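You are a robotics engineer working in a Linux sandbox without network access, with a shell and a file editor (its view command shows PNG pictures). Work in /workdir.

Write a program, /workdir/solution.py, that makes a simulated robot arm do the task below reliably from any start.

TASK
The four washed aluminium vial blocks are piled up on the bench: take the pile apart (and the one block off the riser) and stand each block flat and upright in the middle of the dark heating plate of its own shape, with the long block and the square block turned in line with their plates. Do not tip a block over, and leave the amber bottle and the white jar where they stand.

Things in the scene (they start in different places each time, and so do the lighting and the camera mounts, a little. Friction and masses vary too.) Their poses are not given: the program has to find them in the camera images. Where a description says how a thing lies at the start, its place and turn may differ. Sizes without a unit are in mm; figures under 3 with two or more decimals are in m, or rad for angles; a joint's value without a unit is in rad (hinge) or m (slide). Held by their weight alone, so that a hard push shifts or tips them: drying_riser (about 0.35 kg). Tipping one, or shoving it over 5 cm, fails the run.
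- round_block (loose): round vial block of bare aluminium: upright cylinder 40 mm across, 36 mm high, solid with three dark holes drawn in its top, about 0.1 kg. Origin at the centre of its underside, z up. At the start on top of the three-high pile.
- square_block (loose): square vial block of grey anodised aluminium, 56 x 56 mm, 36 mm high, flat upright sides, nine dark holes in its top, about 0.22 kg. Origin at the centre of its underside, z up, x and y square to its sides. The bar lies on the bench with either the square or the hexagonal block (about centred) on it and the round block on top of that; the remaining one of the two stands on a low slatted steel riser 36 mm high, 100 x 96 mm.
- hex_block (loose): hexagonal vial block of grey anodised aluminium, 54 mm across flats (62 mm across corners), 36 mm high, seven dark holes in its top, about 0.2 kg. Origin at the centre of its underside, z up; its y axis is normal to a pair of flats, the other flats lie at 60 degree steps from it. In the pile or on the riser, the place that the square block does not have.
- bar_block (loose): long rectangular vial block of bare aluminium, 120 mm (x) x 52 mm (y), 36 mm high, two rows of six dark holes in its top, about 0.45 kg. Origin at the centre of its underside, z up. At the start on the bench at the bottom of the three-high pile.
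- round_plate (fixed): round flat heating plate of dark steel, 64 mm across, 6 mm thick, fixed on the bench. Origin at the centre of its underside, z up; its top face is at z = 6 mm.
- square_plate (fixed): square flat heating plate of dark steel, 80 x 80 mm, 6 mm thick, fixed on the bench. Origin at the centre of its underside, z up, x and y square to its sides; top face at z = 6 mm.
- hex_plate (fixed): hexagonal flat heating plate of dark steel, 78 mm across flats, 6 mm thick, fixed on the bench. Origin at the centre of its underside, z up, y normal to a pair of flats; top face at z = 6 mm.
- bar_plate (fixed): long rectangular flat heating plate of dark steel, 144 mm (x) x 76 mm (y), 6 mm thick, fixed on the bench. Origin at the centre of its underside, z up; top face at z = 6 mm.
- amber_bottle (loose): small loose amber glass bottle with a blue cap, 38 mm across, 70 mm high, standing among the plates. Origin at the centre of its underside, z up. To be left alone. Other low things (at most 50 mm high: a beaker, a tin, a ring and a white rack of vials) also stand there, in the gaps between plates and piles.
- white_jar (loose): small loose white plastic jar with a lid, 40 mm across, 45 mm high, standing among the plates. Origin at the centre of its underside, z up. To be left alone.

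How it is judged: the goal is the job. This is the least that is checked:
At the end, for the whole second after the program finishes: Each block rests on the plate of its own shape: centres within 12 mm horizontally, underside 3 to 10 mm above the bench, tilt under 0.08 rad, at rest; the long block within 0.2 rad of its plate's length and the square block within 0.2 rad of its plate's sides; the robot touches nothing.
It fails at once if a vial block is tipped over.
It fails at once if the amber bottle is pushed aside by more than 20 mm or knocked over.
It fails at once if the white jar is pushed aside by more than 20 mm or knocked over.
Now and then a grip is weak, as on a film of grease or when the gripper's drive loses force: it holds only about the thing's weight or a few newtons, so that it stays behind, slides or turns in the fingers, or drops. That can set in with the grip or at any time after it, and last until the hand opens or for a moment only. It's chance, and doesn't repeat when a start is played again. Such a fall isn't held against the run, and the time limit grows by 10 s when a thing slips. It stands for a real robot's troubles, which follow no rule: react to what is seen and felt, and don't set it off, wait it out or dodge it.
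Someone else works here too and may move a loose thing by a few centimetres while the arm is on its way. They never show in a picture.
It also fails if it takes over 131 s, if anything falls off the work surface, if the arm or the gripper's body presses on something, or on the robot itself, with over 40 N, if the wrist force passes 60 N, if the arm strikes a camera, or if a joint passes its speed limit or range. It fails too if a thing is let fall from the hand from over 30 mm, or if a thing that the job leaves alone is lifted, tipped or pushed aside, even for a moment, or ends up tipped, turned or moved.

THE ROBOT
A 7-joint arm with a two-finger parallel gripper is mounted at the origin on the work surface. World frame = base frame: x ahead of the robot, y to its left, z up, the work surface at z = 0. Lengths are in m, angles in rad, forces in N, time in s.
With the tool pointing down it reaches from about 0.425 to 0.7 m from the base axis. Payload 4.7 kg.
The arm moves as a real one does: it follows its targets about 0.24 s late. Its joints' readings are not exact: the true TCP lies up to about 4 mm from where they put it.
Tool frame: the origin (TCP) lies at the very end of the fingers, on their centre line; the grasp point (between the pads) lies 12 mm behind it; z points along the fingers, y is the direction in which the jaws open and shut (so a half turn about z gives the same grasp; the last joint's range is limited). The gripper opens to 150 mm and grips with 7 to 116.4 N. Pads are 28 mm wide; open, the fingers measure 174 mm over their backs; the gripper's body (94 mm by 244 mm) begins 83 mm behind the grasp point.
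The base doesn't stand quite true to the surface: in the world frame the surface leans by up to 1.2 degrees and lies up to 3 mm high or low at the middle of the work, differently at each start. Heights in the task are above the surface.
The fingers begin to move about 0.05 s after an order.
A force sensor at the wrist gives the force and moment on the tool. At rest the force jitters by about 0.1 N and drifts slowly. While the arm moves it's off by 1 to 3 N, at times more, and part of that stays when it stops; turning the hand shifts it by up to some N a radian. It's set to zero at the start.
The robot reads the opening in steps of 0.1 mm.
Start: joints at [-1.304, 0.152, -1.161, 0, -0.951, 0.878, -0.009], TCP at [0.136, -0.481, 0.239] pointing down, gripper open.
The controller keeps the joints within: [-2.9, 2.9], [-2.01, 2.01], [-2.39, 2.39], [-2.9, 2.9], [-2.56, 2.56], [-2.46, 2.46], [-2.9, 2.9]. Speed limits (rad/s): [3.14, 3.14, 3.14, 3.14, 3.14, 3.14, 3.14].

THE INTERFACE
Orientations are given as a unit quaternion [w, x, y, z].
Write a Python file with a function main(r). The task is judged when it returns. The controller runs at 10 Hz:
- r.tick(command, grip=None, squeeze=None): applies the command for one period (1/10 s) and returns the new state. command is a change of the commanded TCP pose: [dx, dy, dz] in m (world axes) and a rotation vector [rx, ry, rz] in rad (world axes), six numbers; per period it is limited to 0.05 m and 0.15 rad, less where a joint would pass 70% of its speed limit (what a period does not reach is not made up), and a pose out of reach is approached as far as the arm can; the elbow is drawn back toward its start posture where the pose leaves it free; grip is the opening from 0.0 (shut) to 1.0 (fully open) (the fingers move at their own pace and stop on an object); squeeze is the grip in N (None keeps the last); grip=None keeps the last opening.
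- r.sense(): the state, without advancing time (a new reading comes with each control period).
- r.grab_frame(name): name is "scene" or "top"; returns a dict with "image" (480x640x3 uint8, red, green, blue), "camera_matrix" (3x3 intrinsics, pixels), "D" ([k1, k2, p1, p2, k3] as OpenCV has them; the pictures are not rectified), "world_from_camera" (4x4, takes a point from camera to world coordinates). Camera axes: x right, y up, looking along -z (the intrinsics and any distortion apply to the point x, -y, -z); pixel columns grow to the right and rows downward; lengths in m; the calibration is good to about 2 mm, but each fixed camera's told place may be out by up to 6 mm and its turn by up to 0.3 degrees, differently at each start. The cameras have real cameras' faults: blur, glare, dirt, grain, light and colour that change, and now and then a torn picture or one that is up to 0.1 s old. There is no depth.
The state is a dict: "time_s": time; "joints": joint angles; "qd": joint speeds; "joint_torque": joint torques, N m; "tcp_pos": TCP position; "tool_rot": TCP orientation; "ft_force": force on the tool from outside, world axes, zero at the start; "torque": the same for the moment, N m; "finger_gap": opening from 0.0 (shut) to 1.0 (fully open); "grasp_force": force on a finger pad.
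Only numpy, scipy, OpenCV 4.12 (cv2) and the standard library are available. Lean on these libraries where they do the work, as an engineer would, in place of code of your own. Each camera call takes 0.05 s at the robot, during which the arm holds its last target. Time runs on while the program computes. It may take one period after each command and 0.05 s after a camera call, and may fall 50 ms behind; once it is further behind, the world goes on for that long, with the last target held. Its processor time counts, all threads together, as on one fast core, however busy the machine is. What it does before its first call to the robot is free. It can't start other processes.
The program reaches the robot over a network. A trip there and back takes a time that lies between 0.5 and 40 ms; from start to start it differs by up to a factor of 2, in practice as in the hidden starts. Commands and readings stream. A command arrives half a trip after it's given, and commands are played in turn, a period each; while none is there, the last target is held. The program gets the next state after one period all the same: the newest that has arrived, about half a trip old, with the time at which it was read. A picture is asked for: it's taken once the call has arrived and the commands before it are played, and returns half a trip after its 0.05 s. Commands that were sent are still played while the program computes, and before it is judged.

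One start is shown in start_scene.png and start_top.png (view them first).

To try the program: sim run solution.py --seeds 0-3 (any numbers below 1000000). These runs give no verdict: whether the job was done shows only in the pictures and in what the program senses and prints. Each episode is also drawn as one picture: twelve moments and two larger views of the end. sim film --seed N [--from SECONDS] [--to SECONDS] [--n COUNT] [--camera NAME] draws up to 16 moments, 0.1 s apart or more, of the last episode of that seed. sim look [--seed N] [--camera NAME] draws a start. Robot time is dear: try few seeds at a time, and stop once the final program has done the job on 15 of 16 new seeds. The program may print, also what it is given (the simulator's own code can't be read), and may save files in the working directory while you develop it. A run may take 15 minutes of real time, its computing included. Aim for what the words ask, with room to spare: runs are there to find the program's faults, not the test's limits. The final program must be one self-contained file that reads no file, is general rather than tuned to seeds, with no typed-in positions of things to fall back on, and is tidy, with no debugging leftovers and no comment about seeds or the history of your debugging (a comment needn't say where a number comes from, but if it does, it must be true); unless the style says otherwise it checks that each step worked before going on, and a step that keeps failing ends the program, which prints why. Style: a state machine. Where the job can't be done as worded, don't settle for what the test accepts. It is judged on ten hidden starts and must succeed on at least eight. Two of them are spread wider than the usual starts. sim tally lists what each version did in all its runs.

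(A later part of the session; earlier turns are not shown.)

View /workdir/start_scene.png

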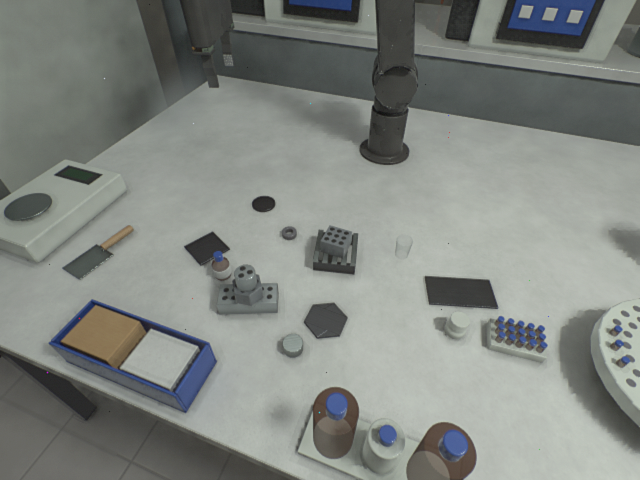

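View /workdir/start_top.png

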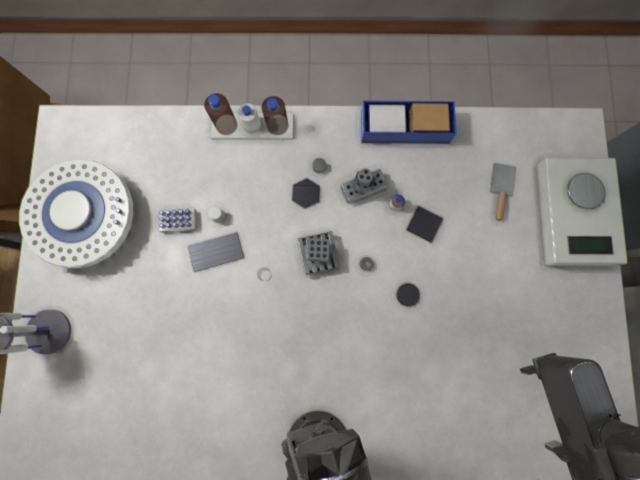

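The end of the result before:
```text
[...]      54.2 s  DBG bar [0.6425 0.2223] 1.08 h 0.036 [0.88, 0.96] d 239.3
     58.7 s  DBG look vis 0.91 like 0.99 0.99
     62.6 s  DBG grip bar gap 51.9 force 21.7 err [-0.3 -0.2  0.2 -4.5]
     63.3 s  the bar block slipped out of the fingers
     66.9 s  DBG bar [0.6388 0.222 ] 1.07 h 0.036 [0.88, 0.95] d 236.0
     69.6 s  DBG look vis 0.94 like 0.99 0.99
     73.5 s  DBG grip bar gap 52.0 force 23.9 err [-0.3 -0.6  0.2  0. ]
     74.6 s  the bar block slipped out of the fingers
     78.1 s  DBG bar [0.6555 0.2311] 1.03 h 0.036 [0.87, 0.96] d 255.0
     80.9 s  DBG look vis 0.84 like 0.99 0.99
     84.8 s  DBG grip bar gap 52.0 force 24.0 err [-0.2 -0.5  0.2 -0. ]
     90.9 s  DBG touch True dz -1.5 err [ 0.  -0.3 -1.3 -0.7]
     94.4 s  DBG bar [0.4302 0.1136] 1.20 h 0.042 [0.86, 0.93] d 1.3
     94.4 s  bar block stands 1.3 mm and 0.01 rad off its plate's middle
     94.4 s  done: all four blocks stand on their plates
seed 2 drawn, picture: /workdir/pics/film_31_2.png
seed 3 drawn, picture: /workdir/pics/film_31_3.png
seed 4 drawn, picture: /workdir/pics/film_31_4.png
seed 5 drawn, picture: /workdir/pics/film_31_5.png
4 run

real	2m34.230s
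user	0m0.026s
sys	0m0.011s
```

```bash
cd /workdir; cat > dev/tr.py <<'E'
import pickle,sys,numpy as np
np.set_printoptions(precision=1,suppress=True,linewidth=200,floatmode='fixed')
L,F=pickle.load(open('/workdir/logs/%s.pkl'%sys.argv[1],'rb'))
for a,b in zip(sys.argv[2::2],sys.argv[3::2]):
  for st,tg,s in L:
    if float(a)<=s['time_s']<=float(b): print('%.1f'%s['time_s'],st,s['tcp_pos']*1e3,'tz %.1f'%(tg[2]*1e3),'F',s['ft_force'],'M',s['torque']*100,'g %.1f %.1f'%(s['finger_gap']*150,s['grasp_force']))
  print()
E
python3 dev/tr.py 179719345 61.7 63.6 72.8 75 84.3 86.5; python3 dev/tr.py 179687931 44 45.5 48.5 51;  sim film --seed 5 --from 73.4 --to 74.9 --n 16 --camera scene
```

```text
61.7 descend [640.9 221.8  17.5] tz 15.6 F [-0.4 -0.8  3.0] M [-9.4  1.9 -2.9] g 74.0 0.0
61.8 descend [641.0 221.8  16.5] tz 15.6 F [-0.3 -1.0  3.1] M [-9.9  4.3 -0.7] g 74.0 0.0
61.9 grip [641.1 221.9  16.1] tz 15.6 F [-0.2 -1.0  2.9] M [-10.6  -0.7  -2.4] g 69.8 0.0
62.0 grip [641.2 221.9  15.9] tz 15.6 F [-0.2 -1.1  3.1] M [-10.3   1.3  -1.6] g 62.3 0.0
62.1 grip [641.3 221.9  15.8] tz 15.6 F [ 1.6 -1.6  2.4] M [22.3 37.8 -0.7] g 54.4 2.7
62.2 grip [640.8 221.8  15.7] tz 15.6 F [-0.6 -0.7  3.2] M [-1.2  7.3 -1.5] g 52.0 23.9
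62.3 grip [640.8 221.8  15.7] tz 15.6 F [-0.6 -0.7  3.7] M [-5.3  4.0 -1.0] g 52.0 23.9
62.4 grip [640.8 221.8  15.7] tz 15.6 F [-0.5 -0.9  3.8] M [-11.6   5.6  -3.0] g 51.9 21.7
62.5 grip [640.8 221.8  15.7] tz 15.6 F [-0.7 -0.8  4.3] M [-7.7  5.2 -1.9] g 51.9 21.7
62.6 grip [640.8 221.8  15.7] tz 15.6 F [-0.6 -0.7  4.6] M [-4.8  5.8 -2.8] g 51.9 21.7
62.7 lift [640.8 221.8  15.7] tz 18.6 F [-0.2 -0.6  4.7] M [-4.4 -2.4 -2.7] g 51.9 21.7
62.8 lift [640.8 221.8  15.6] tz 24.6 F [-0.1 -0.7  5.1] M [-7.1 -3.3 -2.5] g 51.9 21.7
62.9 lift [640.8 221.8  15.5] tz 33.6 F [ 0.0 -1.0  5.3] M [-11.1  -5.1  -2.5] g 51.9 21.7
63.0 lift [639.8 221.4  16.0] tz 45.6 F [ 2.0 -0.4 -1.0] M [ -9.9 -38.3  -1.9] g 51.9 21.7
63.1 lift [637.2 220.7  23.7] tz 57.6 F [-0.5 -1.1 -0.7] M [-11.7   3.5  -2.1] g 51.9 21.7
63.2 lift [637.9 220.9  38.1] tz 69.6 F [-0.5 -0.4  1.5] M [ 0.6 10.1 -3.0] g 51.6 21.6
63.3 lift [641.7 222.0  53.0] tz 81.6 F [-0.1 -0.0  3.5] M [ 4.0  2.8 -2.2] g 14.4 0.0
63.4 withdraw [642.5 222.4  65.7] tz 81.6 F [-0.3 -2.1  3.9] M [-14.3   2.8  -2.2] g 9.8 0.0
63.5 withdraw [642.3 222.4  74.3] tz 81.6 F [ 0.4 -0.3  4.0] M [-4.2  0.3 -1.8] g 28.9 0.0

72.8 grip [637.5 221.2  16.1] tz 15.6 F [-0.3 -1.1  3.0] M [-10.8   0.4  -1.9] g 69.8 0.0
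72.9 grip [637.6 221.3  15.9] tz 15.6 F [-0.2 -1.0  3.0] M [-8.7  0.9 -1.6] g 62.3 0.0
73.0 grip [637.6 221.4  15.8] tz 15.6 F [-0.2 -0.3  2.8] M [24.3 26.7  0.1] g 54.4 1.5
73.1 grip [637.1 221.2  15.7] tz 15.6 F [-0.4 -0.6  3.1] M [-3.0  5.2 -1.7] g 52.0 23.9
73.2 grip [637.1 221.2  15.7] tz 15.6 F [-0.5 -0.6  3.6] M [-2.3  7.5 -1.1] g 52.0 23.9
73.3 grip [637.1 221.2  15.7] tz 15.6 F [-0.6 -0.7  3.8] M [-7.3  4.6 -0.5] g 52.0 23.9
73.4 grip [637.1 221.2  15.7] tz 15.6 F [-0.5 -0.7  4.0] M [-6.3  5.6 -1.0] g 52.0 23.9
73.5 grip [637.1 221.2  15.7] tz 15.6 F [-0.6 -0.6  4.4] M [-4.5  4.0 -3.3] g 52.0 23.9
73.6 lift [637.1 221.2  15.7] tz 18.6 F [-0.7 -0.7  4.4] M [-7.9  5.2 -2.3] g 52.0 23.9
73.7 lift [637.1 221.2  15.7] tz 24.6 F [-0.1 -0.5  4.3] M [-3.8 -2.9 -3.6] g 52.0 23.9
73.8 lift [637.1 221.2  15.7] tz 33.6 F [ 0.1 -0.5  6.0] M [ 2.9  1.7 -2.1] g 52.0 23.9
73.9 lift [636.4 220.9  15.9] tz 45.6 F [ 1.6 -0.5 -2.7] M [ -1.0 -28.3  -3.3] g 52.0 23.9
74.0 lift [630.6 219.0  22.3] tz 57.6 F [-1.2 -0.6 -5.3] M [-10.1   5.1  -1.2] g 52.0 23.9
74.1 lift [633.4 219.9  37.1] tz 69.6 F [-0.3 -0.8 -2.2] M [-8.2 -1.1 -0.9] g 52.0 23.9
74.2 lift [640.1 222.2  52.3] tz 81.6 F [ 3.4 -0.1 -1.9] M [  4.5 -34.5  -2.9] g 52.0 23.9
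74.3 lift [638.5 221.6  65.3] tz 92.1 F [-0.3 -1.5 -2.3] M [-11.1   5.0  -2.1] g 52.0 23.9
74.4 lift [636.8 221.1  76.7] tz 99.6 F [-0.8 -1.3 -2.6] M [-9.2  4.2 -1.1] g 52.0 23.9
74.5 lift [636.9 221.2  87.8] tz 104.1 F [-0.5 -0.3 -0.0] M [-7.0  5.5 -3.5] g 51.9 24.0
74.6 lift [638.1 221.5  96.7] tz 105.6 F [ 0.0 -1.4  3.4] M [-11.3   1.9  -1.7] g 25.7 0.0
74.7 withdraw [638.4 221.6 102.0] tz 105.6 F [-0.1 -1.2  3.3] M [-10.2   2.2  -2.3] g 13.9 0.0
74.8 withdraw [637.7 221.4 103.8] tz 105.6 F [-0.3 -1.1  3.0] M [-9.4  2.3 -2.5] g 33.0 0.0
74.9 withdraw [637.4 221.3 104.5] tz 105.6 F [-0.0 -1.1  2.9] M [-11.4   0.4  -1.7] g 54.7 0.0

84.4 grip [654.0 230.4  15.9] tz 15.7 F [-0.4 -0.6  3.4] M [-1.7  7.2 -1.0] g 52.0 24.0
84.5 grip [654.0 230.4  15.9] tz 15.7 F [-0.6 -0.7  3.6] M [-6.7  6.2 -1.5] g 52.0 24.0
84.6 grip [654.0 230.4  15.9] tz 15.7 F [-0.6 -0.5  4.0] M [-7.2  6.2 -1.3] g 52.0 24.0
84.7 grip [654.0 230.4  15.9] tz 15.7 F [-0.6 -0.5  4.2] M [-4.9  5.0 -2.4] g 52.0 24.0
84.8 grip [654.0 230.4  15.9] tz 15.7 F [-0.6 -0.6  4.7] M [-7.2  6.1 -1.2] g 52.0 24.0
84.9 lift [654.0 230.4  15.9] tz 18.7 F [-0.4 -0.6  5.0] M [-4.7 -1.3 -2.3] g 52.0 24.0
85.0 lift [654.0 230.4  15.8] tz 24.7 F [-0.0 -0.5  5.8] M [ 1.2 -2.3 -1.4] g 52.0 24.0
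85.1 lift [654.0 230.4  15.8] tz 33.7 F [ 0.1 -0.5  6.9] M [ 5.9  0.4 -2.0] g 52.0 24.0
85.2 lift [653.3 230.1  16.0] tz 45.7 F [ 2.1 -0.7 -2.3] M [  1.5 -35.1  -2.5] g 52.0 24.0
85.3 lift [647.5 228.2  21.2] tz 57.7 F [-1.2 -1.0 -4.8] M [-11.4   5.0  -1.3] g 52.0 24.0
85.4 lift [649.1 228.7  35.7] tz 69.7 F [-0.7 -1.4 -2.4] M [-7.4 -1.4 -0.2] g 52.0 24.0
85.5 lift [656.2 231.1  51.6] tz 81.7 F [ 2.8  0.4 -1.7] M [  4.1 -31.8  -1.9] g 52.0 24.0
85.6 lift [655.6 230.9  65.2] tz 92.2 F [-0.5 -0.4 -2.1] M [-10.9   4.9  -1.6] g 52.0 24.0
85.7 lift [653.7 230.3  76.7] tz 99.7 F [-0.7 -1.0 -2.3] M [-8.9  5.2 -3.4] g 52.0 24.0
85.8 lift [653.5 230.2  87.2] tz 104.2 F [-0.7 -0.7 -1.8] M [-9.8  4.9 -2.4] g 52.0 24.0
85.9 lift [654.1 230.4  95.3] tz 105.7 F [ 0.1 -1.0 -2.1] M [-8.9 -2.4 -1.8] g 52.0 24.0
86.0 carry [654.1 230.4 100.3] tz 105.6 F [-0.0 -0.5 -1.5] M [-7.9 -2.1 -2.0] g 52.0 24.0
86.1 carry [653.3 230.0 103.9] tz 105.4 F [-0.2 -0.2 -3.4] M [ 2.5  3.9 -3.0] g 52.0 24.0
86.2 carry [652.5 226.0 109.6] tz 105.2 F [2.3 1.0 0.2] M [ 13.0 -32.1  -2.7] g 52.0 24.0
86.3 carry [643.8 215.6 109.5] tz 104.9 F [-0.2  0.4 -2.6] M [ 0.6 -3.1 -1.7] g 52.0 24.0
86.4 carry [631.8 201.0 109.8] tz 104.6 F [ 1.1  0.8 -2.1] M [ 1.4 -7.0 -2.2] g 52.0 24.0
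86.5 carry [616.8 183.4 110.6] tz 104.3 F [ 1.0 -0.2 -2.1] M [-8.7 -5.6 -4.4] g 52.0 24.0

44.0 grip [455.0 235.8  51.3] tz 51.8 F [ 0.1 -0.3  3.3] M [-11.6  -3.6  -0.5] g 54.0 24.0
44.1 grip [455.0 235.8  51.3] tz 51.8 F [ 0.1 -0.3  3.4] M [-11.2  -4.5   0.2] g 54.0 24.0
44.2 grip [455.0 235.8  51.3] tz 51.8 F [-0.1 -0.3  3.6] M [-11.8   3.2  -0.1] g 54.0 24.0
44.3 grip [455.0 235.8  51.3] tz 51.8 F [-0.1 -0.3  3.8] M [-12.0  -0.7   1.1] g 54.0 24.0
44.4 lift [455.0 235.8  51.3] tz 54.8 F [-0.0 -0.3  3.7] M [-12.1   0.6  -0.9] g 54.0 24.0
44.5 lift [455.0 235.8  51.3] tz 60.8 F [-0.1 -0.4  3.7] M [-12.5  -0.3  -0.6] g 54.0 24.0
44.6 lift [455.0 235.8  51.3] tz 69.8 F [ 0.3 -0.1  3.4] M [ -7.2 -10.3   0.8] g 54.0 24.0
44.7 lift [450.9 233.8  53.5] tz 81.8 F [ 0.1 -0.4 -1.6] M [-7.5  2.1 -1.3] g 54.0 24.0
44.8 lift [449.5 233.1  63.6] tz 92.3 F [-1.0 -0.7  0.3] M [-11.0   9.1  -0.5] g 54.0 24.0
44.9 lift [454.5 235.6  76.1] tz 99.8 F [-0.2 -0.4  1.4] M [-3.9 -4.2 -0.9] g 54.0 24.0
45.0 lift [457.0 236.9  86.9] tz 104.3 F [ 0.0 -0.1  1.4] M [-3.2 -6.3 -0.8] g 54.0 16.2
45.1 lift [455.8 236.3  94.6] tz 105.8 F [-0.2  0.1  1.4] M [-9.2  2.9  1.1] g 54.0 24.0
45.2 carry [455.2 236.0  99.8] tz 105.7 F [-0.8 -0.4  1.3] M [-7.0  2.6  0.8] g 54.0 24.0
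45.3 carry [455.8 235.6 103.3] tz 105.6 F [-1.2  1.4 -0.4] M [ 5.8 10.6 -0.7] g 54.0 24.0
45.4 carry [460.6 231.7 107.2] tz 105.5 F [-1.8  0.8  2.1] M [ 1.9 15.2  0.9] g 54.0 24.0

48.5 set_down [ 568.7 -154.3   42.2] tz 37.8 F [ 0.2 -0.3  1.2] M [-7.9 -1.3  0.8] g 54.0 24.0
48.6 set_down [ 568.5 -154.3   40.2] tz 35.3 F [-0.0 -0.1  0.7] M [-7.5 -0.6  0.3] g 54.0 24.0
48.7 set_down [ 568.4 -154.3   37.9] tz 32.8 F [0.1 0.2 0.9] M [-7.5 -0.1  0.9] g 54.0 24.0
48.8 set_down [ 568.3 -154.3   35.5] tz 30.3 F [-0.0 -0.1  0.7] M [-6.3 -0.2 -0.4] g 54.0 24.0
48.9 set_down [ 568.3 -154.3   33.0] tz 27.8 F [-0.0  0.1  0.8] M [-7.8  2.7 -0.6] g 54.0 24.0
49.0 set_down [ 568.3 -154.3   30.6] tz 25.3 F [ 0.0 -0.0  1.2] M [-7.6  0.4 -0.1] g 54.0 24.0
49.1 set_down [ 568.3 -154.3   28.1] tz 22.8 F [0.0 0.2 0.8] M [-7.1  0.4  0.7] g 54.0 24.0
49.2 set_down [ 568.3 -154.3   25.6] tz 20.8 F [-0.2 -0.0  1.0] M [-6.1 -1.1 -0.9] g 54.0 24.0
49.3 set_down [ 568.2 -154.3   23.3] tz 20.8 F [0.0 0.0 0.6] M [-6.2 -0.2  0.3] g 54.0 24.0
49.4 set_down [ 568.2 -154.2   21.7] tz 20.8 F [ 0.1 -0.1  0.7] M [-5.9  1.3 -0.9] g 54.0 24.0
49.5 set_down [ 568.3 -154.3   21.0] tz 19.8 F [ 0.1 -0.3  0.8] M [-7.6  1.0 -1.0] g 54.0 24.0
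49.6 set_down [ 568.4 -154.3   20.7] tz 18.8 F [-0.1 -0.1  2.6] M [-7.9  7.0 -1.3] g 54.0 24.0
49.7 set_down [ 568.4 -154.3   20.6] tz 17.8 F [0.3 0.2 6.9] M [-6.3  8.2 -0.9] g 54.0 24.0
49.8 set_down [ 568.4 -154.3   20.6] tz 22.0 F [0.3 0.3 9.0] M [-7.1  9.6 -0.3] g 54.0 24.0
49.9 set_down [ 568.4 -154.3   20.6] tz 20.6 F [0.3 0.3 9.0] M [-7.5  8.3  0.1] g 54.0 24.0
50.0 set_down [ 568.5 -154.2   20.3] tz 20.6 F [0.5 0.6 5.7] M [ 8.1 -8.2 -0.2] g 54.0 8.0
50.1 set_down [ 568.5 -154.3   20.3] tz 19.4 F [0.2 0.1 5.5] M [-3.3 -0.9 -1.1] g 54.0 8.0
50.2 set_down [ 568.5 -154.3   20.3] tz 18.2 F [0.3 0.3 5.7] M [ 0.4 -0.6 -0.2] g 54.0 8.0
50.3 set_down [ 568.5 -154.3   20.3] tz 17.0 F [0.3 0.2 5.9] M [-5.4 -3.4 -0.1] g 54.0 8.0
50.4 set_down [ 568.5 -154.2   20.2] tz 15.8 F [-0.3  0.8 11.7] M [-4.4  0.1 -2.4] g 54.0 8.0
50.5 set_down [ 568.5 -154.2   20.1] tz 14.8 F [-0.7  1.2 16.1] M [25.6 13.3  0.2] g 54.0 8.0
50.6 set_down [ 568.5 -154.2   20.0] tz 14.8 F [-1.8  1.3 19.0] M [35.2 37.3  0.9] g 54.0 8.0
50.7 set_down [ 568.5 -154.2   19.5] tz 22.6 F [-1.2  1.2 18.1] M [32.0 27.8  0.1] g 54.0 8.0
50.8 set_down [ 568.5 -154.2   19.5] tz 20.0 F [-1.3  1.2 17.4] M [30.8 26.9  0.3] g 54.0 8.0
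50.9 withdraw [ 568.8 -154.5   17.7] tz 20.0 F [ 0.5 -0.1  2.1] M [-4.5 -2.6  0.2] g 58.6 0.0

picture: /workdir/pics/part_1_5.png
```

View /workdir/pics/part_1_5.png

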